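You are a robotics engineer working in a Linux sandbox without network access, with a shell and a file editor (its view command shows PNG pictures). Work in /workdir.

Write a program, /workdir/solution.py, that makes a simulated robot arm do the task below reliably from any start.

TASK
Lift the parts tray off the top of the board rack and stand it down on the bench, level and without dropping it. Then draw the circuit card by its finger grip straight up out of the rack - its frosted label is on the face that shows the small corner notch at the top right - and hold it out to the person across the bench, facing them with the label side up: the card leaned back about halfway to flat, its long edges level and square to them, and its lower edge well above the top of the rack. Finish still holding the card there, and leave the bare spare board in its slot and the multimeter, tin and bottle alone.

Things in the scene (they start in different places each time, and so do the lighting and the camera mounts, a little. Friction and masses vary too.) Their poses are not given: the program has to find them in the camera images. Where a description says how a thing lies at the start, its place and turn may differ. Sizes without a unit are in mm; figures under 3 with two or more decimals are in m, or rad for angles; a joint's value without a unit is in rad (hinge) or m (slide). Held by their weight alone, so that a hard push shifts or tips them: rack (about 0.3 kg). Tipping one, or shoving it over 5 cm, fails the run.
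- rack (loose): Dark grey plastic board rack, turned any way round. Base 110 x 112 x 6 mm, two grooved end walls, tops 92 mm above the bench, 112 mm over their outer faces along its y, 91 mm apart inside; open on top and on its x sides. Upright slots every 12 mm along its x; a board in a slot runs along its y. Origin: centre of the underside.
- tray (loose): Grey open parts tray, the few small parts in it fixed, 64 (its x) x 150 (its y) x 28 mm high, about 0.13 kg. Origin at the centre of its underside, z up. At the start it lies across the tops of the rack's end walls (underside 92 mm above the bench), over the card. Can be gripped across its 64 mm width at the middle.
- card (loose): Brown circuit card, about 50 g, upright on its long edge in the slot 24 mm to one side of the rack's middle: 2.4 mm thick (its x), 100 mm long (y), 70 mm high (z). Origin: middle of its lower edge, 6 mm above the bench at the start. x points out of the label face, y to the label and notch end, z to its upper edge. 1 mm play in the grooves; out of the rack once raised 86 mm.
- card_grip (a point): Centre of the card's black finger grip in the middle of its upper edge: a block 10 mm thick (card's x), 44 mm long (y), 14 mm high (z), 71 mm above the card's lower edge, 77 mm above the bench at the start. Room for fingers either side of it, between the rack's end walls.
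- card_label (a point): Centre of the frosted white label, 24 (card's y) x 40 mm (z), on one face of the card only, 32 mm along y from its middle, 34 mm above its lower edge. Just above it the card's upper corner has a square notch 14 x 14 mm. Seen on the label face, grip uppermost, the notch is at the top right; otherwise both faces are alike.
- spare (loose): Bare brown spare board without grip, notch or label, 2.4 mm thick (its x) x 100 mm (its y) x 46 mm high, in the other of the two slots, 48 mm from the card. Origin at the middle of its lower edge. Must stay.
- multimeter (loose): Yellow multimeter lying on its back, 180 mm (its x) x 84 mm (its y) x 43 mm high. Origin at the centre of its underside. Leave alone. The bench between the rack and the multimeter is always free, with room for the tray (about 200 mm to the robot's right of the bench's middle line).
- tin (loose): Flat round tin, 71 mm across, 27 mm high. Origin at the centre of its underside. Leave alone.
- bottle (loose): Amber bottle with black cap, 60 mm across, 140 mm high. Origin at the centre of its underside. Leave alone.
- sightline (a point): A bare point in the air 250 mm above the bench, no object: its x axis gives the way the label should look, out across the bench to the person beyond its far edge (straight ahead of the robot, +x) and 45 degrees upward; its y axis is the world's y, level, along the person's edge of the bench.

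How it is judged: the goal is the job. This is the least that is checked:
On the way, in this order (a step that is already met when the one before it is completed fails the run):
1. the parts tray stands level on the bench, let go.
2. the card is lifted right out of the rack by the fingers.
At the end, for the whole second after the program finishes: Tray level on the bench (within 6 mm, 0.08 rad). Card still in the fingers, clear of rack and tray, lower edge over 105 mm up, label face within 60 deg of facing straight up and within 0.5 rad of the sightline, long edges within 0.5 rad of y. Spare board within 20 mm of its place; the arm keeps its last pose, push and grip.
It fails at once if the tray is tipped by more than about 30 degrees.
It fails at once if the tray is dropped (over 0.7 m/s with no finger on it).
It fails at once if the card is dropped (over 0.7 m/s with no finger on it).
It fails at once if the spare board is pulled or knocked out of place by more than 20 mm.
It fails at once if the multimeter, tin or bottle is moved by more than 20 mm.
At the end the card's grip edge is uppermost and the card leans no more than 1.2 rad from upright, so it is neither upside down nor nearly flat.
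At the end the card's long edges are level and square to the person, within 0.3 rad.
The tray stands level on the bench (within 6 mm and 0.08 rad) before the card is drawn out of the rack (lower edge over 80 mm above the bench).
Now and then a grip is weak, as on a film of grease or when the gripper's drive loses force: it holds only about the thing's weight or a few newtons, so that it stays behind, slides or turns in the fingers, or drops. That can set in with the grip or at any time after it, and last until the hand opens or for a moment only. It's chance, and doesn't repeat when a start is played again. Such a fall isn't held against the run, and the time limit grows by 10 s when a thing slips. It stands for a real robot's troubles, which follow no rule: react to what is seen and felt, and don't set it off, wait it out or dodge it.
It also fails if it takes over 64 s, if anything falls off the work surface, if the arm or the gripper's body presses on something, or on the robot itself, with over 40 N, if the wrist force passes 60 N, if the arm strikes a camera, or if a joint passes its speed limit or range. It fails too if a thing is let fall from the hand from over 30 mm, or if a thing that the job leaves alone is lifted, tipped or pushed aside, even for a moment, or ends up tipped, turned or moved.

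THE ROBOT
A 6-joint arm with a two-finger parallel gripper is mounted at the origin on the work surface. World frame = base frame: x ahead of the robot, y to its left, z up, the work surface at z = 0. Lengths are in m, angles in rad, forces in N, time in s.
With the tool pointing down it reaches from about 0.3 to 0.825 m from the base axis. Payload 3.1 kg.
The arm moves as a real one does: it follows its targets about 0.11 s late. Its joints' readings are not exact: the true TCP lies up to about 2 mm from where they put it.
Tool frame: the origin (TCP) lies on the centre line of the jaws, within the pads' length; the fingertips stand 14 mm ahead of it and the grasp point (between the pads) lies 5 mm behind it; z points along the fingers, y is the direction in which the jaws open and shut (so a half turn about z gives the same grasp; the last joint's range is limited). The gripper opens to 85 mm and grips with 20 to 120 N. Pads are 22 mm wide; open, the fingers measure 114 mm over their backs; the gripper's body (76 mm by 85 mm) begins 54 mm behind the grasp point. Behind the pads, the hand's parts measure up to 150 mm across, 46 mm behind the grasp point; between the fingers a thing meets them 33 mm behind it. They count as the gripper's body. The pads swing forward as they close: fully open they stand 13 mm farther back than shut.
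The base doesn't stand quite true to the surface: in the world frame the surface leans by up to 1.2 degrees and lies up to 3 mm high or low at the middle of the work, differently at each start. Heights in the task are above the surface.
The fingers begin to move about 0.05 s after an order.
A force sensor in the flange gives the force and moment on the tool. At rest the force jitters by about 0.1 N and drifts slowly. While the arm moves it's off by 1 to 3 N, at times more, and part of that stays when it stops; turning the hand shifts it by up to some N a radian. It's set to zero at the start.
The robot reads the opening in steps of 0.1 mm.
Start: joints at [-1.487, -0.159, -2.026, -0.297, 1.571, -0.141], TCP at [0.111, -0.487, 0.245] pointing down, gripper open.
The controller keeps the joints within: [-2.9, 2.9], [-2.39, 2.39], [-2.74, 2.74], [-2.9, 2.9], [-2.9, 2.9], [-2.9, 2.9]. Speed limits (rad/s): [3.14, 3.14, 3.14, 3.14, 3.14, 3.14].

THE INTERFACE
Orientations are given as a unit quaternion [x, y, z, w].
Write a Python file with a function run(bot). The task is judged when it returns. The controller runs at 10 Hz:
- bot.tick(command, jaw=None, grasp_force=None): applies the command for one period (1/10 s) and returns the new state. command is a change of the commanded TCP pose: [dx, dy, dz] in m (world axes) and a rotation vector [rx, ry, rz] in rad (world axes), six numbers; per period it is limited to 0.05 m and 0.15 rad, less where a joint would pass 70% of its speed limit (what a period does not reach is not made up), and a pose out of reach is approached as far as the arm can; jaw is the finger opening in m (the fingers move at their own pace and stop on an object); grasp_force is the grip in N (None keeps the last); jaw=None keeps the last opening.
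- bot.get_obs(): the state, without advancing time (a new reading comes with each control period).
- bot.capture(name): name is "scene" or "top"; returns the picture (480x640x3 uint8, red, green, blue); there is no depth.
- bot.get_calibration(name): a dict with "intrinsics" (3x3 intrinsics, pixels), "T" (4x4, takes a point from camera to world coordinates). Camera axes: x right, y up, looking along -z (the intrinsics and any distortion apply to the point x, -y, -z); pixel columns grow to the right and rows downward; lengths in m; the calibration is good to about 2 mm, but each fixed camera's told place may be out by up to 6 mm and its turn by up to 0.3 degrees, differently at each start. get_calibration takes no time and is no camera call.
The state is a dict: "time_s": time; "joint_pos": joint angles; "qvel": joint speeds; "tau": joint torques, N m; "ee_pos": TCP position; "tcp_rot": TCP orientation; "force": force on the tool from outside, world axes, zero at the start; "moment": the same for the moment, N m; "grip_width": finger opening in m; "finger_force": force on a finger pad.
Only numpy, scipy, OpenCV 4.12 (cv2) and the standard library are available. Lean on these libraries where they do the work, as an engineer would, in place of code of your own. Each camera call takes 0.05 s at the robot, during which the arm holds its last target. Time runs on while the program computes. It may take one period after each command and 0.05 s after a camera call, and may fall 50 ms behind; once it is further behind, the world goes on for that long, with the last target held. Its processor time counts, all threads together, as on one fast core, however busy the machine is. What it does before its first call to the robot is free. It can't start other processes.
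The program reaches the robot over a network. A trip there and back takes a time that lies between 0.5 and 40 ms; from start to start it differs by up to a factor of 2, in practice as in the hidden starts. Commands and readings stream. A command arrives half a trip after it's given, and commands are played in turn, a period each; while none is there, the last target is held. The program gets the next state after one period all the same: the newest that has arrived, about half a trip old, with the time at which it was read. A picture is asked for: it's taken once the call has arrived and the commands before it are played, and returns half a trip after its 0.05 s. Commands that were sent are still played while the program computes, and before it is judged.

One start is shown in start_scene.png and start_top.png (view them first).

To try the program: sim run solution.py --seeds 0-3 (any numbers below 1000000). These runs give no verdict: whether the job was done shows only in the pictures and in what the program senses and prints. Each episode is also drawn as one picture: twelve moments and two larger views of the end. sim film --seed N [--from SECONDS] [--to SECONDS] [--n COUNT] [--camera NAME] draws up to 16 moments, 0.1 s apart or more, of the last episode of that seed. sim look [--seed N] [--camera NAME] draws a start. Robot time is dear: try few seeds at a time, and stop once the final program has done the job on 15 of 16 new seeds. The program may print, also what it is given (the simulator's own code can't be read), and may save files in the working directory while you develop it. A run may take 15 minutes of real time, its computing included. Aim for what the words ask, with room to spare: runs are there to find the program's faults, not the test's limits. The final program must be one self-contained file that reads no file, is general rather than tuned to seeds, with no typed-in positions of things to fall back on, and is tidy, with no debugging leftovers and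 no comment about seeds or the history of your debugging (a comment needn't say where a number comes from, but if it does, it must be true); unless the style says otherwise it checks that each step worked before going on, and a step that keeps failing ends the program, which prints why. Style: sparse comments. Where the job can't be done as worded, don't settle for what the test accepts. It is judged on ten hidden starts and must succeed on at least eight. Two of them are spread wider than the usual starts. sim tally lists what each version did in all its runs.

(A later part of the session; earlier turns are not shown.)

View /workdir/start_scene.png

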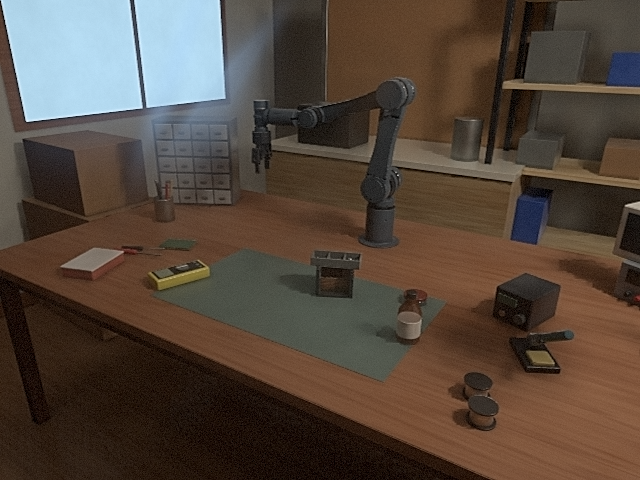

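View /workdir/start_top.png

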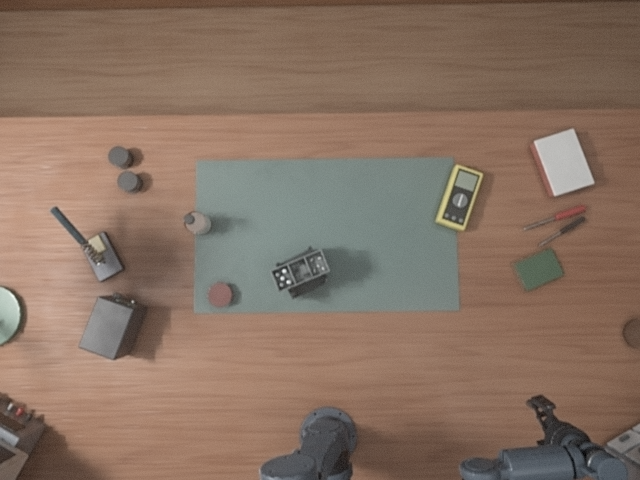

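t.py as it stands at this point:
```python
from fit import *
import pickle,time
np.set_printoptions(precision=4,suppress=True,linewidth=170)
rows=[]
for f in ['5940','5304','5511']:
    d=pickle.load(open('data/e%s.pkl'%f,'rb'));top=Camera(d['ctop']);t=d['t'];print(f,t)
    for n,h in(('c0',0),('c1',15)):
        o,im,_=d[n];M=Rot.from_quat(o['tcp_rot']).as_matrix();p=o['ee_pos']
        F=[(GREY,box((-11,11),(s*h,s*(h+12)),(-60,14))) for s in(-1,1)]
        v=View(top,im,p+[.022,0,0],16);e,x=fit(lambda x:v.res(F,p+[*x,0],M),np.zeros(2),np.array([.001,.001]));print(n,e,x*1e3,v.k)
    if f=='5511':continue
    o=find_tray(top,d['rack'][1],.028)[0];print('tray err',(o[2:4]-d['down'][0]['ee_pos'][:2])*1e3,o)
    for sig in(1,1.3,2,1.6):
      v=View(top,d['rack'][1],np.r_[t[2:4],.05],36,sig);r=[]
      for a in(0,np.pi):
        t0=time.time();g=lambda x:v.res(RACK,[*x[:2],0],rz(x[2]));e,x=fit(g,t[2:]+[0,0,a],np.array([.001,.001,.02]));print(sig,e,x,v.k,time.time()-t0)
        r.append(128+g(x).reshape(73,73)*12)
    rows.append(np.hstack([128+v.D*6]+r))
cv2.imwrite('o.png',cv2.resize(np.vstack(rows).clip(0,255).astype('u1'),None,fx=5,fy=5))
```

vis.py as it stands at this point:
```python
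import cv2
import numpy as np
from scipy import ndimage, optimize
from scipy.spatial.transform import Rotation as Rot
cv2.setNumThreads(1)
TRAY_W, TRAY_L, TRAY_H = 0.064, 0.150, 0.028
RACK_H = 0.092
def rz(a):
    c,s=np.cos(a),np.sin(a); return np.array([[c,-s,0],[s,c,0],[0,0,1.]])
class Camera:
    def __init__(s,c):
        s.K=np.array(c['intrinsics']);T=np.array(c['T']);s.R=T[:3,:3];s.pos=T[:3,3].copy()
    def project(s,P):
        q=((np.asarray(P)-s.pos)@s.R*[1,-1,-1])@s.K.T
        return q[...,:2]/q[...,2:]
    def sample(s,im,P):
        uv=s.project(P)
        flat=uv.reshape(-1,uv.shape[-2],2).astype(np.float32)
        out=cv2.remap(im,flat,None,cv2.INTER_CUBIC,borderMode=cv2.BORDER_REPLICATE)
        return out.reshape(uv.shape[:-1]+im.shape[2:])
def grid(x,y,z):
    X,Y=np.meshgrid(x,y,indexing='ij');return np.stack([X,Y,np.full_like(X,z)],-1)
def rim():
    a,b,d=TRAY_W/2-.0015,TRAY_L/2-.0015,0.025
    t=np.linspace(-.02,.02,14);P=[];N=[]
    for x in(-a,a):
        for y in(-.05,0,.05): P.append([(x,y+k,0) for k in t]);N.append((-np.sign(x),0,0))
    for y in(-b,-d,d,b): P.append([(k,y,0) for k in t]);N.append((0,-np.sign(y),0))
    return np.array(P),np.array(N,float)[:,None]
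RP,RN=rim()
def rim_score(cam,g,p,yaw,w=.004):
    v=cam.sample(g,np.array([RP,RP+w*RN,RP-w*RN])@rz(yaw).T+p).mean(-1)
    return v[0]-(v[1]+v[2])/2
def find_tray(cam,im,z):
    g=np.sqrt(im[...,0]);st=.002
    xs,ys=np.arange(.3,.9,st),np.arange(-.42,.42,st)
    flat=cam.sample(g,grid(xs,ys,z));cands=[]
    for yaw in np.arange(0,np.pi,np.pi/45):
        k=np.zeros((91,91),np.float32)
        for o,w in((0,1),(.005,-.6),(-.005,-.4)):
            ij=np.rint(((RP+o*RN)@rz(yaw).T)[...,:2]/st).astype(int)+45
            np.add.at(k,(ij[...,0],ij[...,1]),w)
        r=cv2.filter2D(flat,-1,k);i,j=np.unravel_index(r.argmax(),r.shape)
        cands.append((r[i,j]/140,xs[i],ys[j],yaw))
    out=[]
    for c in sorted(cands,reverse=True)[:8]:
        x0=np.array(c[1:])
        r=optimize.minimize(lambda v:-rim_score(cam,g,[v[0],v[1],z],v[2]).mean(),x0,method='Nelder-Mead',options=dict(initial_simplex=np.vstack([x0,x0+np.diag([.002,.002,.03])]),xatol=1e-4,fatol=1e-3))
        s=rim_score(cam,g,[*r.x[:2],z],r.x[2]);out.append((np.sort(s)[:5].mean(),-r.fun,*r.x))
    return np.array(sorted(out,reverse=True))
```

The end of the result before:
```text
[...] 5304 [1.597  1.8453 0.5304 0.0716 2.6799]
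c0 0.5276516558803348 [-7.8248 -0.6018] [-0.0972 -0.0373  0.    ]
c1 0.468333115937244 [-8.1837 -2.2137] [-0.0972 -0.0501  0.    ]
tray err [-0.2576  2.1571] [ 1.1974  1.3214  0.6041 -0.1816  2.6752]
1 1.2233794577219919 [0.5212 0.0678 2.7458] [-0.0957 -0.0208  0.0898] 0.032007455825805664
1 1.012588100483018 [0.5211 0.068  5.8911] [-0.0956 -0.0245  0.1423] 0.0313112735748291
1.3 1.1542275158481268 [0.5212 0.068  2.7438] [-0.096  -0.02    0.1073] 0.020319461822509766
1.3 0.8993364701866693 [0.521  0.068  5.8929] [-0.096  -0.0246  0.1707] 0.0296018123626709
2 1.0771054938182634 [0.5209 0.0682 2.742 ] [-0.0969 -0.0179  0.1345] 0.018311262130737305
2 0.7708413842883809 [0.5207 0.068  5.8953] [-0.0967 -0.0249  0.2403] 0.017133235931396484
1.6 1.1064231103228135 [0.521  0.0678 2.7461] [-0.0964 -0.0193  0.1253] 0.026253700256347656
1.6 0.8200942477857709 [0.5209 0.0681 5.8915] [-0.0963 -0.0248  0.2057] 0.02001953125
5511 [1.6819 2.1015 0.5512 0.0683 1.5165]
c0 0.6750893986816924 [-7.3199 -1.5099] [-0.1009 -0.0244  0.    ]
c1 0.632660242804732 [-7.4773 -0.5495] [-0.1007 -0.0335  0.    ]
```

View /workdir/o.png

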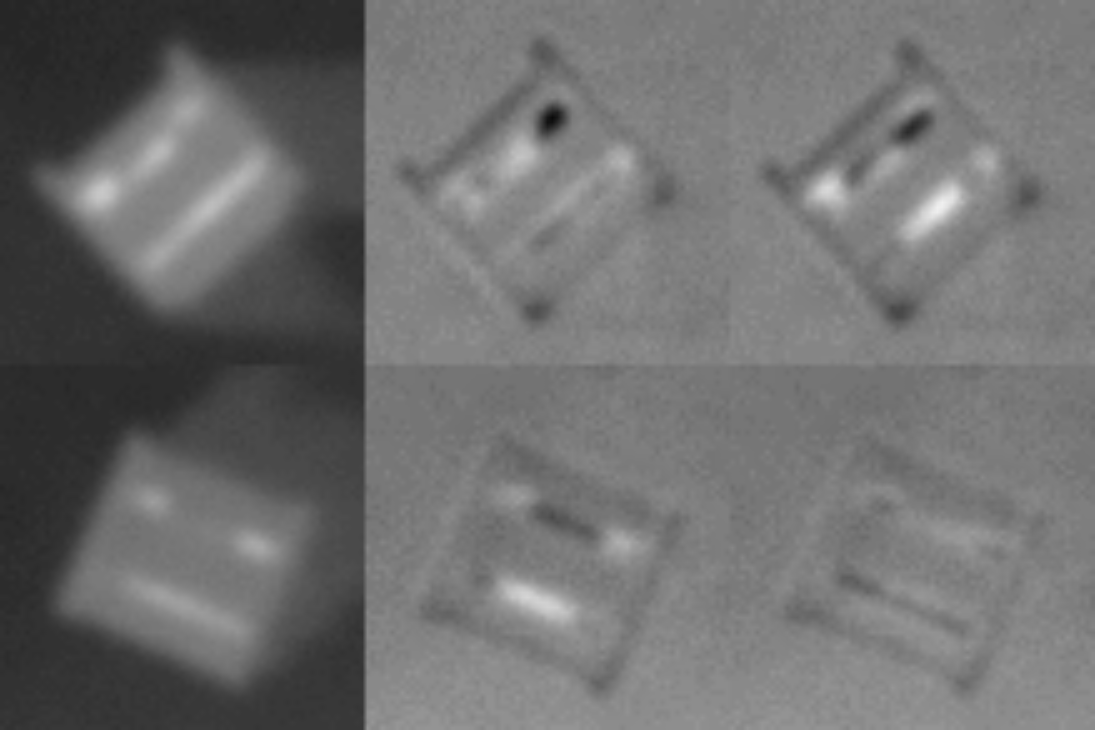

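```bash
cd /workdir; cat > solution.py <<'E'
"""Set the parts tray on the bench, draw the card from the rack and show its label."""
import itertools

import cv2
import numpy as np
from scipy import ndimage, optimize
from scipy.spatial.transform import Rotation

cv2.setNumThreads(1)

START_POS, START_YAW = (0.111, -0.487, 0.245), -1.346
JAW_OPEN, JAW_CARD, JAW_SHOW = 0.085, 0.036, 0.030
GRIP_FORCE = 50.0

TRAY_W, TRAY_L, TRAY_H = 0.064, 0.150, 0.028
TRAY_HOLD = 0.015  # TCP above the tray's underside
RACK_H, SLOT_X = 0.092, 0.024
CARD_SEAT, GRIP_T = 0.006, 0.010
CARD_HOLD = 0.069  # TCP above the card's lower edge
LEAN = np.pi / 4


class Failure(Exception):
    pass


def rz(angle):
    return Rotation.from_euler("z", angle).as_matrix()


def tool_rotation(yaw, pitch):
    return Rotation.from_euler("xzy", [np.pi, yaw, -pitch])


def jaw_yaw(axis):
    """Tool yaw within +-90 degrees at which the jaws shut along the given heading."""
    return axis % np.pi - np.pi / 2


# ---------------------------------------------------------------- vision

def box(x, y, z):
    return np.array(list(itertools.product(x, y, z))) / 1000


# Models are coloured boxes (mm) in drawing order.
BENCH, GREY, BROWN = range(3)
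FINGERS = [(GREY, box((-11, 11), (15 * s, 27 * s), (-60, 6))) for s in (-1, 1)]
RACK = [
    (GREY, box((-55, 55), (-56, 56), (0, 6))),
    (BROWN, box((-25.2, -22.8), (-46, 46), (6, 52))),
    (BROWN, box((22.8, 25.2), (-46, 46), (6, 76))),
    (GREY, box((19, 29), (-22, 22), (70, 84))),
    (GREY, box((-55, 55), (-56, -46), (0, 92))),
    (GREY, box((-55, 55), (46, 56), (0, 92))),
]


def grid(xs, ys, z):
    x, y = np.meshgrid(xs, ys, indexing="ij")
    return np.stack([x, y, np.full_like(x, z)], -1)


class Camera:
    def __init__(self, bot, name):
        calibration = bot.get_calibration(name)
        pose = np.array(calibration["T"], float)
        self.bot, self.name = bot, name
        self.K = np.array(calibration["intrinsics"], float)
        self.R, self.pos = pose[:3, :3], pose[:3, 3]

    def grab(self, frames=2):
        return np.mean([self.bot.capture(self.name) for _ in range(frames)], 0, dtype=np.float32)

    def project(self, points):
        q = ((np.asarray(points) - self.pos) @ self.R * [1, -1, -1]) @ self.K.T
        return q[..., :2] / q[..., 2:]

    def sample(self, image, points):
        uv = self.project(points).astype(np.float32)
        values = cv2.remap(image, uv.reshape(-1, uv.shape[-2], 2), None, cv2.INTER_CUBIC,
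                           borderMode=cv2.BORDER_REPLICATE)
        return values.reshape(uv.shape[:-1] + image.shape[2:])


class Patch:
    """Compares box models with the hue of part of a picture, which shadows hardly change."""
    FINE = 5

    def __init__(self, cam, image, centre, radius):
        middle = np.rint(cam.project(centre))
        self.cam, self.corner, self.size = cam, middle - radius, 2 * radius + 1
        rgb = cv2.getRectSubPix(image, (self.size, self.size), tuple(middle))
        self.light = cv2.cvtColor(rgb, cv2.COLOR_RGB2GRAY)[..., None]
        self.red = (rgb[..., 0] - rgb[..., 1]).ravel()

    def residual(self, model, pos, rot):
        canvas = np.full((self.size * self.FINE,) * 2 + (3,), (255, 0, 0), np.uint8)
        for colour, corners in model:
            uv = (self.cam.project(corners @ rot.T + pos) - self.corner + 0.5) * self.FINE - 0.5
            hull = cv2.convexHull(np.rint(uv * 16).astype(np.int32))
            cv2.fillConvexPoly(canvas, hull, (np.eye(3)[colour] * 255).tolist(), cv2.LINE_8, 4)
        cover = cv2.resize(canvas, (self.size, self.size), interpolation=cv2.INTER_AREA) / 255
        basis = cv2.GaussianBlur(cover * self.light, (0, 0), 1.8).reshape(-1, 3)
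        self.hues = np.linalg.solve(basis.T @ basis + np.eye(3), basis.T @ self.red)
        return self.red - basis @ self.hues

    def fit(self, model, place, start, step):
        """Returns the unexplained share of the patch and the best arguments for place()."""
        def residual(x):
            return self.residual(model, *place(*x))

        def jacobian(x):
            return np.transpose([(residual(x + d) - residual(x - d)) / (2 * d.sum())
                                 for d in np.diag(step)])

        best = optimize.least_squares(residual, start, jacobian, method="lm", x_scale=step,
                                      max_nfev=15, ftol=1e-3)
        return best.fun.std() / self.red.std(), best.x


def calibrate(cam, arm):
    """Shifts the camera so that the fingers are seen where the arm says they are."""
    pos, rot = arm.measured()
    patch = Patch(cam, cam.grab(), pos + [0.022, 0, 0], 16)
    misfit, shift = patch.fit(FINGERS, lambda x, y: (pos + [x, y, 0], rot), [0, 0], [0.001] * 2)
    print(f"camera offset {np.round(shift * 1000, 1)} mm, misfit {misfit:.2f}")
    if misfit < 0.4 and np.linalg.norm(shift) < 0.018:
        cam.pos = cam.pos - [*shift, 0]
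        return True
    return False


def rim_strips():
    """Points along the tray's rim and dividers, and each strip's inward normal."""
    x, y = TRAY_W / 2 - 0.0015, TRAY_L / 2 - 0.0015
    run_of = np.linspace(-0.02, 0.02, 14)
    strips = [([(a, b + t, 0) for t in run_of], (-np.sign(a), 0, 0))
              for a in (-x, x) for b in (-TRAY_L / 3, 0, TRAY_L / 3)]
    strips += [([(t, b, 0) for t in run_of], (0, -np.sign(b), 0))
               for b in (-y, -TRAY_L / 6, TRAY_L / 6, y)]
    points, normals = zip(*strips)
    return np.array(points), np.array(normals)[:, None]


RIM, RIM_INWARD = rim_strips()


def refine_tray(cam, image, start, base):
    """Returns rim contrast and (x, y, yaw) of a level tray with its underside at height base."""
    shade = np.sqrt(image[..., 0])
    probes = np.array([RIM, RIM + 0.004 * RIM_INWARD, RIM - 0.004 * RIM_INWARD])

    def contrast(pose):
        points = probes @ rz(pose[2]).T + [pose[0], pose[1], base + TRAY_H]
        on, inside, outside = cam.sample(shade, points).mean(-1)
        return on - (inside + outside) / 2

    simplex = np.vstack([start, start + np.diag([0.002, 0.002, 0.03])])
    best = optimize.minimize(lambda pose: -contrast(pose).mean(), start, method="Nelder-Mead",
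                             options=dict(initial_simplex=simplex, xatol=2e-4, fatol=2e-3))
    return np.sort(contrast(best.x))[:5].mean(), best.x


def find_tray(cam, image, base):
    cell, half = 0.002, 45
    xs, ys = np.arange(0.28, 0.88, cell), np.arange(-0.42, 0.42, cell)
    plan = cam.sample(np.sqrt(image[..., 0]), grid(xs, ys, base + TRAY_H))
    peaks = []
    for yaw in np.linspace(0, np.pi, 45, endpoint=False):
        kernel = np.zeros((2 * half + 1,) * 2, np.float32)
        for offset, weight in ((0, 1), (0.005, -0.6), (-0.005, -0.4)):
            at = np.rint((RIM + offset * RIM_INWARD) @ rz(yaw).T / cell).astype(int) + half
            np.add.at(kernel, (at[..., 0], at[..., 1]), weight)
        _, value, _, (j, i) = cv2.minMaxLoc(cv2.filter2D(plan, -1, kernel))
        peaks.append((value, xs[i], ys[j], yaw))
    fits = [refine_tray(cam, image, np.array(peak[1:]), base) for peak in sorted(peaks)[-6:]]
    return max(fits, key=lambda f: f[0])


def find_rack(cam, image, near):
    """Returns misfit and (x, y, yaw) of the rack, yaw pointing from its middle to the card."""
    patch = Patch(cam, image, [near[0], near[1], RACK_H / 2], 38)
    fits = [patch.fit(RACK, lambda x, y, yaw: ([x, y, 0], rz(yaw)), near + [0, 0, turn],
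                      [0.001, 0.001, 0.02]) for turn in (0, np.pi)]
    print("rack", fits)
    return min(fits, key=lambda f: f[0])


def find_free_spot(cam, image):
    """The place on the right of the bench that leaves most room round a tray lying along x."""
    cell = 0.004
    points = grid(np.arange(0.36, 0.72, cell), np.arange(-0.42, 0.02, cell), 0.0)
    rgb = cam.sample(cv2.GaussianBlur(image, (0, 0), 1), points)
    hue = rgb / (rgb.sum(-1, keepdims=True) + 1)
    away = np.abs(points[..., :2] - [0.52, -0.2])
    allowed = (away < [0.05, 0.06]).all(-1)
    bare = np.linalg.norm(hue - np.median(hue[allowed], 0), axis=-1) < 0.018
    room = ndimage.minimum_filter1d(ndimage.distance_transform_edt(bare) * cell,
                                    int((TRAY_L - TRAY_W) / cell), axis=0)
    merit = np.minimum(room, 0.11) - 0.1 * away.sum(-1)
    return points[allowed][merit[allowed].argmax(), :2]


# ---------------------------------------------------------------- motion

class Arm:
    """Keeps the commanded pose as x, y, z, yaw, pitch; pitch swings the fingers towards +x."""

    def __init__(self, bot):
        self.bot, self.obs = bot, bot.get_obs()
        self.pose = np.array([*START_POS, START_YAW, 0.0])

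    def measured(self):
        return np.array(self.obs["ee_pos"]), Rotation.from_quat(self.obs["tcp_rot"]).as_matrix()

    def step(self, pose, jaw=None):
        turn = tool_rotation(*pose[3:]) * tool_rotation(*self.pose[3:]).inv()
        command = np.r_[pose[:3] - self.pose[:3], turn.as_rotvec()]
        self.obs, self.pose = self.bot.tick(command, jaw=jaw, grasp_force=GRIP_FORCE), pose

    def move(self, xy=None, z=None, yaw=None, pitch=None, speed=0.35, jaw=None, until=None,
             eased=True):
        """Straight move; returns True if until() cut it short."""
        start, goal = self.pose, self.pose.copy()
        for index, value in ((slice(2), xy), (2, z), (3, yaw), (4, pitch)):
            if value is not None:
                goal[index] = value
        way = goal - start
        seconds = max(np.linalg.norm(way[:3]) / speed, np.linalg.norm(way[3:]) / 1.25)
        ticks = max(2, int(np.ceil(seconds * (15 if eased else 10))))
        for u in np.arange(1, ticks + 1) / ticks:
            self.step(start + way * (u * u * (3 - 2 * u) if eased else u), jaw)
            if until and until():
                return True
        return False

    def settle(self, within=0.001):
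        """Waits for the arm to arrive, making up any motion the controller left out."""
        for _ in range(3):
            for tick in range(8):
                self.step(self.pose)
                error = self.pose[:3] - self.obs["ee_pos"]
                if tick and np.linalg.norm(error) < within:
                    break
            turn = tool_rotation(*self.pose[3:]) * Rotation.from_quat(self.obs["tcp_rot"]).inv()
            if np.linalg.norm(error) < 0.006 and turn.magnitude() < 0.025:
                return
            print("resync", error, turn.as_rotvec())
            for _ in range(4):
                self.obs = self.bot.tick(np.r_[error, turn.as_rotvec()] / 4)
        raise Failure("the arm does not reach its target")

    def set_jaw(self, width):
        for tick in range(12):
            before = self.obs["grip_width"]
            self.step(self.pose, width)
            if tick and abs(self.obs["grip_width"] - before) < 0.0005:
                break

    def bump_guard(self, newtons):
        """A test for a vertical push that was not there when the guard was made."""
        rest = self.obs["force"][2]
        return lambda: abs(self.obs["force"][2] - rest) > newtons

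    def holds(self, width):
        return abs(self.obs["grip_width"] - width) < 0.004

    def firm(self, width):
        return self.holds(width) and self.obs["finger_force"] > 0.6 * GRIP_FORCE


# ---------------------------------------------------------------- the job

def reach_down(arm, xy, z, yaw, jaw):
    """Brings the open fingers round a thing from above; False if they meet something."""
    arm.move(xy, RACK_H + TRAY_H + 0.05, yaw, 0, jaw=jaw)
    arm.settle(0.002)
    if arm.move(z=z - 0.005, speed=0.1, until=arm.bump_guard(6)):
        return False
    # Ending on a short rise takes up the joints' friction, so that the lift starts straight.
    arm.move(z=z, speed=0.02)
    arm.settle()
    return True


def run(bot):
    arm, top = Arm(bot), Camera(bot, "top")
    image = top.grab(3)
    score, tray = find_tray(top, image, RACK_H)
    print(score, tray)
    arm.move([0.62, tray[1] - 0.2], 0.22, 0, 1.05, jaw=JAW_SHOW)
    arm.settle(0.004)
    was = top.pos
    calibrate(top, arm)
    tray[:2] += (top.pos - was)[:2]
    spot = find_free_spot(top, image)
    print(reach_down(arm, tray[:2], RACK_H + TRAY_HOLD, jaw_yaw(tray[2]), JAW_OPEN))
    arm.set_jaw(0)
    arm.move(z=RACK_H + TRAY_HOLD + 0.03, speed=0.06)
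    arm.move(spot, yaw=0, speed=0.3)
    arm.move(z=TRAY_HOLD + 0.014, speed=0.2)
    arm.settle(0.002)
    print(arm.move(z=0, speed=0.015, eased=False, until=arm.bump_guard(4)), arm.obs["ee_pos"])
    arm.set_jaw(JAW_OPEN)
    at = arm.obs["ee_pos"]
    arm.move(z=0.17)
    arm.move([0.33, -0.31])
    image = top.grab(3)
    s, t = find_tray(top, image, 0)
    print("placed", s, t, (t[:2] - at[:2]) * 1e3)
    misfit, rack = find_rack(top, image, tray)
    xy = rack[:2] + SLOT_X * rz(rack[2])[:2, 0]
    print(reach_down(arm, xy, CARD_SEAT + CARD_HOLD, jaw_yaw(rack[2]), JAW_CARD))
    arm.set_jaw(0)
    arm.move(z=0.2, speed=0.1)
    yaw = np.copysign(np.pi / 2, arm.pose[3])
    arm.move([0.62, -0.1], 0.28, yaw, LEAN)
    arm.settle(0.004)
    top.grab(); bot.capture("scene")
    arm.move(yaw=-yaw)
    arm.settle(0.004)
    top.grab(); bot.capture("scene")
    arm.move([0.72, 0])
E
cat > rec.py <<'E'

import pickle as _pk
_run=run
class _Rec:
    def __init__(s,b): s.b=b;s.log=[];s.caps=[];s.jaw=.085;s.p=np.array(START_POS)
    def tick(s,c,jaw=None,grasp_force=None):
        o=s.b.tick(c,jaw=jaw,grasp_force=grasp_force);s.p=s.p+c[:3]
        if jaw is not None:s.jaw=jaw
        s.log.append((o,s.p,s.jaw));return o
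    def get_obs(s): return s.b.get_obs()
    def get_calibration(s,n): return s.b.get_calibration(n)
    def capture(s,n):
        i=s.b.capture(n);s.caps.append((len(s.log),n,i));return i
def run(bot):
    np.set_printoptions(precision=4,suppress=True,linewidth=170)
    r=_Rec(bot)
    try:_run(r)
    finally:
        c={n:bot.get_calibration(n) for n in('top','scene')};k='%05d'%(abs(c['top']['T'][0][3])*1e7%1e5);print('rec',k)
        _pk.dump(dict(log=r.log,caps=r.caps,cal=c),open('data/r%s.pkl'%k,'wb'))
E
cat > go.sh <<'E'
cat solution.py rec.py > dev.py; sim run dev.py --seeds $1
E
cat > ld.py <<'E'
import pickle,itertools,glob,os
from solution import *
np.set_printoptions(precision=2,suppress=True,linewidth=170)
class Rec:
    def __init__(s,k):
        s.k=k;d=pickle.load(open('data/r%s.pkl'%k,'rb'));s.log=d['log'];s.cal=d['cal'];s.top=Camera(s,'top');s.scene=Camera(s,'scene');s.im={'top':[],'scene':[]}
        for (i,n),g in itertools.groupby(d['caps'],lambda c:c[:2]): s.im[n].append((s.log[max(i-1,0)][0],np.mean([c[2] for c in g],0,dtype='f4')))
    def get_calibration(s,n): return s.cal[n]
    def show(s,a,b):
        for o,p,j in s.log:
            if a<o['time_s']<b: print('%.1f'%o['time_s'],p*1e3,(o['ee_pos']-p)*1e3,o['force'],o['moment'],'%.0f %.1f %.1f'%(j*1e3,o['grip_width']*1e3,o['finger_force']))
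    def closes(s): return [b[0]['time_s'] for a,b in zip(s.log,s.log[1:]) if a[2]>0 and b[2]==0]
def keys(): return [f[6:-4] for f in sorted(glob.glob('data/r*.pkl'),key=os.path.getmtime)]
E
sh go.sh 0-3
```

```text
seed 0: ran (31.42 s, 0.67 s of it while the program computed)
  peaks (forces smoothed over 0.04 s; joint_speed as a share of its limit): {'wrist_N': 7.04, 'joint_speed': 0.59}
  printed:
    1.4400766 [0.6081 0.0513 0.0066]
    camera offset [3.5 0.1] mm, misfit 0.14
    True
    True [ 0.5212 -0.2007  0.0159]
    placed 1.0672629 [ 0.5217 -0.2     1.5581] [1.3614 0.3282]
    rack [(np.float64(0.13857930852955214), array([ 0.6007,  0.0552, -0.0312])), (np.float64(0.15566936182575505), array([0.6002, 0.0555, 3.1002]))]
    True
    rec 19536
seed 1: ran (32.78 s, 0.63 s of it while the program computed)
  peaks (forces smoothed over 0.04 s; joint_speed as a share of its limit): {'wrist_N': 6.31, 'joint_speed': 0.66}
  printed:
    1.4594686 [0.5913 0.2083 3.0894]
    camera offset [-3.3  5.7] mm, misfit 0.25
    True
    True [ 0.5208 -0.2011  0.0185]
    placed 1.0417656 [ 0.5192 -0.1985  1.5751] [-1.365   1.6254]
    rack [(np.float64(0.22906905795575044), array([0.5961, 0.2025, 3.1603])), (np.float64(0.19373675094487383), array([0.5967, 0.2028, 6.2969]))]
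    True
    rec 49823
seed 2: ran (31.23 s, 0.68 s of it while the program computed)
  peaks (forces smoothed over 0.04 s; joint_speed as a share of its limit): {'wrist_N': 7.26, 'joint_speed': 0.6}
  printed:
    1.6434797 [0.5924 0.0873 0.6128]
    camera offset [ 5.7 -1.6] mm, misfit 0.17
    True
    True [ 0.5213 -0.2004  0.0114]
    placed 1.0540655 [ 0.5206 -0.1987  1.5785] [0.064 1.141]
    rack [(np.float64(0.13930815071191646), array([0.591 , 0.089 , 0.5588])), (np.float64(0.17019274109667873), array([0.5909, 0.0892, 3.693 ]))]
    True
    rec 97112
seed 3: ran (30.77 s, 0.62 s of it while the program computed)
  peaks (forces smoothed over 0.04 s; joint_speed as a share of its limit): {'wrist_N': 4.9, 'joint_speed': 0.61}
  printed:
    1.9971021 [0.5441 0.0958 0.3403]
    camera offset [ 2.  -3.8] mm, misfit 0.18
    True
    True [ 0.521  -0.2007  0.0142]
    placed 0.84477216 [ 0.5188 -0.2008  1.5577] [-1.579  -0.3907]
    rack [(np.float64(0.16285629897003226), array([0.5443, 0.0959, 0.3824])), (np.float64(0.09006796088458008), array([0.5441, 0.096 , 3.5139]))]
    True
    rec 21929
seed 0 drawn, picture: /workdir/pics/film_11_0.png
seed 1 drawn, picture: /workdir/pics/film_11_1.png
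seed 2 drawn, picture: /workdir/pics/film_11_2.png
seed 3 drawn, picture: /workdir/pics/film_11_3.png
4 run
```

```bash
cd /workdir; cat > t.py <<'E'
from ld import *
rows=[]
for k in ['19536','49823','97112','21929']:
    r=Rec(k);row=[]
    for n,c in(('top',r.top),('scene',r.scene)):
        for o,im in r.im[n][-2:]:
            u,v=c.project(o['ee_pos']+[.02,0,-.02]).astype(int);row.append(cv2.resize(im[v-38:v+38,u-38:u+38,::-1].astype('u1'),None,fx=5,fy=5,interpolation=cv2.INTER_CUBIC))
    rows.append(np.hstack(row));t=r.closes();print(k,t)
    if k<'5' and k>'2': r.show(t[1]-1,t[1]+2.6)
    print([round(o['finger_force']) for o,p,j in r.log if j==0][::3])
cv2.imwrite('o.png',np.vstack(rows))
E
python3 t.py
```

View /workdir/o.png

View /workdir/pics/film_11_1.png

```text
19536 [8.075, 21.5]
[0, 57, 63, 63, 63, 63, 63, 63, 63, 63, 63, 63, 63, 63, 63, 63, 63, 63, 64, 51, 51, 51, 51, 51, 51, 51, 51, 51, 51, 51, 51, 51, 51, 51, 51, 51, 51, 51, 51, 51, 51, 51, 51, 51, 51, 51, 51]
49823 [8.5583, 22.3583]
21.5 [620.71 203.13  75.  ] [-0.45 -0.64 -4.86] [-1.17  0.01 -0.01] [-0.    0.01 -0.01] 36 36.0 0.0
21.6 [620.71 203.13  75.  ] [-0.55 -0.66 -3.44] [-0.19 -0.22  0.53] [-0.    0.02 -0.  ] 36 36.0 0.0
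21.7 [620.71 203.13  75.  ] [-0.56 -0.65 -2.38] [-0.54 -0.09  0.27] [-0.    0.02 -0.01] 36 36.0 0.0
21.8 [620.71 203.13  75.  ] [-0.49 -0.64 -1.62] [-0.6   0.06  0.37] [ 0.    0.01 -0.02] 36 36.0 0.0
21.9 [620.71 203.13  75.  ] [-0.45 -0.63 -1.17] [-0.63  0.44  0.57] [-0.    0.01 -0.01] 36 36.0 0.0
22.0 [620.71 203.13  75.  ] [-0.43 -0.63 -0.91] [-0.83 -0.07 -0.  ] [ 0.01  0.01 -0.02] 36 36.0 0.0
22.1 [620.71 203.13  75.  ] [-0.43 -0.64 -0.79] [-0.93 -0.05 -0.31] [ 0.01 -0.01 -0.01] 36 36.0 0.0
22.2 [620.71 203.13  75.  ] [-0.44 -0.62 -0.74] [-0.65  0.   -0.06] [0.02 0.01 0.  ] 36 36.0 0.0
22.3 [620.71 203.13  75.  ] [-0.45 -0.62 -0.71] [-0.69  0.17 -0.12] [ 0.    0.02 -0.01] 36 36.0 0.0
22.4 [620.71 203.13  75.  ] [ 0.12 -0.52 -0.09] [-0.65  0.01  0.34] [ 0.    0.01 -0.03] 0 30.1 0.0
22.5 [620.71 203.13  75.  ] [ 0.26 -0.48  0.04] [-0.19 -0.04 -0.08] [ 0.01 -0.09 -0.02] 0 15.2 0.3
22.6 [620.71 203.13  75.  ] [ 0.46 -0.53  0.34] [-1.03 -0.49  1.  ] [-0.04  0.08 -0.01] 0 8.8 52.6
22.7 [620.71 203.13  75.  ] [ 0.46 -0.51  0.34] [-1.42  0.32  1.4 ] [ 0.    0.09 -0.01] 0 8.8 52.7
22.8 [620.71 203.13  76.  ] [ 0.43 -0.55 -0.64] [-0.85  0.15  0.74] [ 0.03  0.03 -0.01] 0 8.8 52.5
22.9 [620.71 203.13  78.86] [-0.08 -0.67 -3.06] [0.18 0.57 0.  ] [-0.01 -0.1  -0.01] 0 8.8 52.5
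23.0 [620.71 203.13  83.36] [ 0.23 -0.58 -4.38] [-0.59  0.85  0.14] [ 0.    0.02 -0.02] 0 8.8 52.5
23.1 [620.71 203.13  89.29] [ 0.4  -0.57 -5.62] [-1.39  0.85 -0.79] [ 0.01  0.01 -0.01] 0 8.8 52.5
23.2 [620.71 203.13  96.41] [ 0.46 -0.58 -6.8 ] [-0.49 -0.68 -1.22] [ 0.01 -0.   -0.01] 0 8.8 52.5
23.3 [620.71 203.13 104.52] [ 0.51 -0.54 -7.76] [-0.5   0.11 -1.07] [0.01 0.02 0.01] 0 8.8 52.5
23.4 [620.71 203.13 113.4 ] [ 0.53 -0.52 -8.55] [-1.48 -0.43 -0.44] [ 0.01  0.03 -0.01] 0 8.8 52.5
23.5 [620.71 203.13 122.82] [ 0.56 -0.52 -9.13] [-1.03  0.25 -0.69] [ 0.01  0.02 -0.02] 0 8.8 52.5
23.6 [620.71 203.13 132.57] [ 0.56 -0.53 -9.51] [-1.21  0.42 -1.52] [0.02 0.01 0.  ] 0 8.8 52.5
23.7 [620.71 203.13 142.43] [ 0.56 -0.53 -9.69] [-1.25 -0.68 -1.01] [ 0.02  0.01 -0.01] 0 8.8 52.5
23.8 [620.71 203.13 152.18] [ 0.57 -0.52 -9.63] [-0.29 -0.39 -0.79] [0.02 0.01 0.  ] 0 8.8 52.5
23.9 [620.71 203.13 161.6 ] [ 0.57 -0.52 -9.36] [-1.34  0.09 -0.96] [0.02 0.02 0.  ] 0 8.8 52.5
24.0 [620.71 203.13 170.48] [ 0.58 -0.53 -8.84] [-0.18  0.62 -1.22] [ 0.01  0.01 -0.01] 0 8.8 52.5
24.1 [620.71 203.13 178.59] [ 0.56 -0.53 -8.12] [-1.07 -0.22 -2.03] [ 0.02  0.   -0.01] 0 8.8 52.5
24.2 [620.71 203.13 185.71] [ 0.56 -0.53 -7.16] [-1.62  0.25  0.5 ] [-0.    0.02 -0.02] 0 8.8 52.5
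24.3 [620.71 203.13 191.64] [ 0.55 -0.53 -5.99] [-0.87 -0.15  0.47] [ 0.    0.02 -0.02] 0 8.8 52.5
24.4 [620.71 203.13 196.14] [ 0.55 -0.52 -4.58] [-1.11 -0.48 -1.32] [ 0.01  0.02 -0.01] 0 8.8 52.5
24.5 [620.71 203.13 199.  ] [ 0.55 -0.53 -2.95] [-0.93 -0.35 -0.63] [ 0.    0.   -0.02] 0 8.8 52.5
24.6 [620.71 203.13 200.  ] [ 0.56 -0.53 -1.08] [-0.69  0.1  -0.9 ] [0.02 0.02 0.  ] 0 8.8 52.5
24.7 [620.7  198.71 201.17] [ 0.53  3.64 -0.69] [-0.61  0.88 -2.18] [ 0.05  0.03 -0.01] 0 8.8 52.5
24.8 [620.67 186.34 204.43] [ 1.82 12.44  0.62] [ 0.64  2.2  -1.08] [ 0.1   0.01 -0.  ] 0 8.8 52.5
24.9 [620.62 167.34 209.45] [ 1.8  19.51 -1.73] [-0.12  0.32 -0.26] [ 0.06  0.07 -0.  ] 0 8.8 52.4
[0, 58, 58, 58, 58, 57, 57, 57, 57, 57, 57, 57, 57, 57, 57, 57, 57, 57, 58, 53, 52, 52, 52, 52, 52, 52, 52, 52, 52, 52, 52, 52, 52, 52, 52, 52, 52, 52, 52, 52, 52, 52, 52, 52, 52, 52, 52, 52]
97112 [7.6667, 21.1167]
[0, 58, 58, 58, 58, 58, 58, 58, 58, 58, 58, 58, 58, 58, 58, 58, 58, 58, 0, 53, 5, 3, 0, 0, 0, 0, 0, 0, 0, 0, 0, 0, 0, 0, 0, 0, 0, 0, 0, 0, 0, 0, 0, 0, 0, 0, 0]
21929 [7.8417, 20.75]
19.9 [521.7   87.3   74.22] [ 0.4  -0.46 -3.36] [ 0.5  -0.73 -0.95] [ 0.01 -0.01  0.01] 36 36.0 0.0
19.9 [521.7  87.3  75. ] [-0.4  -0.47 -3.44] [-0.36  0.34 -0.46] [ 0.02 -0.    0.01] 36 36.0 0.0
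20.1 [521.7  87.3  75. ] [-0.66 -0.47 -2.25] [-0.46  0.27 -0.33] [ 0.02 -0.   -0.02] 36 36.0 0.0
20.1 [521.7  87.3  75. ] [-0.71 -0.47 -1.59] [-0.86 -0.36 -1.06] [ 0.01  0.01 -0.  ] 36 36.0 0.0
20.2 [521.7  87.3  75. ] [-0.7  -0.47 -1.19] [-0.74 -0.41 -0.95] [ 0.    0.02 -0.  ] 36 36.0 0.0
20.4 [521.7  87.3  75. ] [-0.7  -0.47 -0.99] [-1.49  0.02 -1.  ] [ 0.03  0.01 -0.01] 36 36.0 0.0
20.4 [521.7  87.3  75. ] [-0.7  -0.47 -0.86] [-1.31 -0.45 -1.1 ] [ 0.02  0.02 -0.02] 36 36.0 0.0
20.6 [521.7  87.3  75. ] [-0.7  -0.47 -0.8 ] [-1.22 -0.15 -1.06] [ 0.01  0.03 -0.01] 36 36.0 0.0
20.6 [521.7  87.3  75. ] [-0.04 -0.44 -0.2 ] [-0.77 -0.25 -0.94] [0.03 0.   0.  ] 36 36.0 0.0
20.8 [521.7  87.3  75. ] [ 0.18 -0.43 -0.  ] [-1.17 -0.35 -0.85] [0.01 0.01 0.  ] 0 30.1 0.0
20.9 [521.7  87.3  75. ] [ 0.31 -0.42  0.11] [-0.96 -0.38 -0.95] [ 0.02  0.03 -0.01] 0 15.2 0.0
20.9 [521.7  87.3  75. ] [ 0.5  -0.58  0.35] [-0.36 -0.26 -1.55] [ 0.01  0.02 -0.01] 0 8.8 52.8
21.1 [521.7  87.3  75. ] [ 0.48 -0.58  0.3 ] [-0.57 -0.32 -1.58] [0.02 0.02 0.01] 0 8.8 52.9
21.1 [521.7  87.3  76. ] [ 0.34 -0.59 -0.69] [-0.45 -0.28 -1.28] [ 0.04 -0.07  0.01] 0 8.8 52.9
21.2 [521.7   87.3   78.86] [ 0.01 -0.59 -2.71] [-0.43 -0.51 -1.82] [ 0.05 -0.09 -0.  ] 0 8.8 52.8
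21.4 [521.7   87.3   83.36] [ 0.16 -0.6  -4.29] [-0.31 -0.32 -2.09] [-0. -0.  0.] 0 8.8 52.8
21.4 [521.7   87.3   89.29] [ 0.31 -0.59 -5.63] [-0.4  -0.04 -1.6 ] [ 0.01  0.02 -0.01] 0 8.8 52.8
21.6 [521.7   87.3   96.41] [ 0.4  -0.59 -6.81] [-1.33 -0.12 -1.85] [-0.01  0.01  0.  ] 0 8.8 52.8
21.6 [521.7   87.3  104.52] [ 0.46 -0.6  -7.79] [-0.35 -0.35 -2.01] [ 0.    0.01 -0.  ] 0 8.8 52.8
21.8 [521.7  87.3 113.4] [ 0.49 -0.58 -8.6 ] [-1.21  0.23 -1.28] [ 0.02  0.02 -0.03] 0 8.8 52.8
21.9 [521.7   87.3  122.82] [ 0.5  -0.57 -9.2 ] [ 0.92  0.08 -1.17] [0.02 0.01 0.02] 0 8.8 52.8
21.9 [521.7   87.3  132.57] [ 0.52 -0.57 -9.57] [-0.97 -0.82 -1.18] [-0.01  0.02 -0.  ] 0 8.8 52.8
22.1 [521.7   87.3  142.43] [ 0.49 -0.57 -9.75] [ 0.52  0.3  -2.7 ] [0.02 0.   0.01] 0 8.8 52.8
22.1 [521.7   87.3  152.18] [ 0.48 -0.58 -9.67] [ 0.01 -1.22 -2.05] [ 0.01  0.   -0.01] 0 8.8 52.8
22.2 [521.7  87.3 161.6] [ 0.46 -0.58 -9.36] [-0.88  0.37 -1.68] [0.01 0.   0.01] 0 8.8 52.8
22.4 [521.7   87.3  170.48] [ 0.4  -0.57 -8.88] [-1.72  0.23 -0.81] [-0.01  0.04 -0.  ] 0 8.8 52.8
22.4 [521.7   87.3  178.59] [ 0.47 -0.57 -8.08] [-1.14 -0.34 -1.11] [ 0.02 -0.   -0.01] 0 8.8 52.8
22.6 [521.7   87.3  185.71] [ 0.48 -0.57 -7.16] [-0.05 -0.8  -1.22] [ 0.02  0.01 -0.  ] 0 8.8 52.8
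22.6 [521.7   87.3  191.64] [ 0.5  -0.57 -6.01] [-0.02 -0.85 -0.67] [-0.    0.   -0.01] 0 8.8 52.8
22.8 [521.7   87.3  196.14] [ 0.51 -0.56 -4.61] [ 1.02  0.01 -1.2 ] [ 0.01 -0.   -0.  ] 0 8.8 52.8
22.9 [521.7  87.3 199. ] [ 0.52 -0.57 -2.97] [ 0.19  0.18 -1.86] [ 0.02 -0.   -0.  ] 0 8.8 52.8
22.9 [521.7  87.3 200. ] [ 0.52 -0.57 -1.13] [ 0.51 -0.26 -0.58] [ 0.02 -0.    0.01] 0 8.8 52.8
23.1 [523.99  82.93 201.86] [-1.72  3.41 -1.66] [ 0.35  0.29 -1.84] [0.07 0.02 0.  ] 0 8.8 52.8
23.1 [530.27  70.97 206.97] [-3.25 10.68 -1.32] [ 0.74  0.63 -1.09] [0.06 0.02 0.01] 0 8.8 52.8
23.2 [539.65  53.1  214.61] [-6.08 17.18 -3.6 ] [ 0.13  1.43 -1.76] [ 0.11  0.08 -0.  ] 0 8.8 52.8
[0, 59, 59, 59, 59, 59, 59, 59, 59, 59, 59, 59, 59, 59, 59, 59, 59, 59, 0, 53, 53, 53, 53, 53, 53, 53, 53, 53, 53, 53, 53, 53, 53, 53, 53, 53, 53, 53, 53, 53, 53, 53, 53, 53, 53, 53]
```

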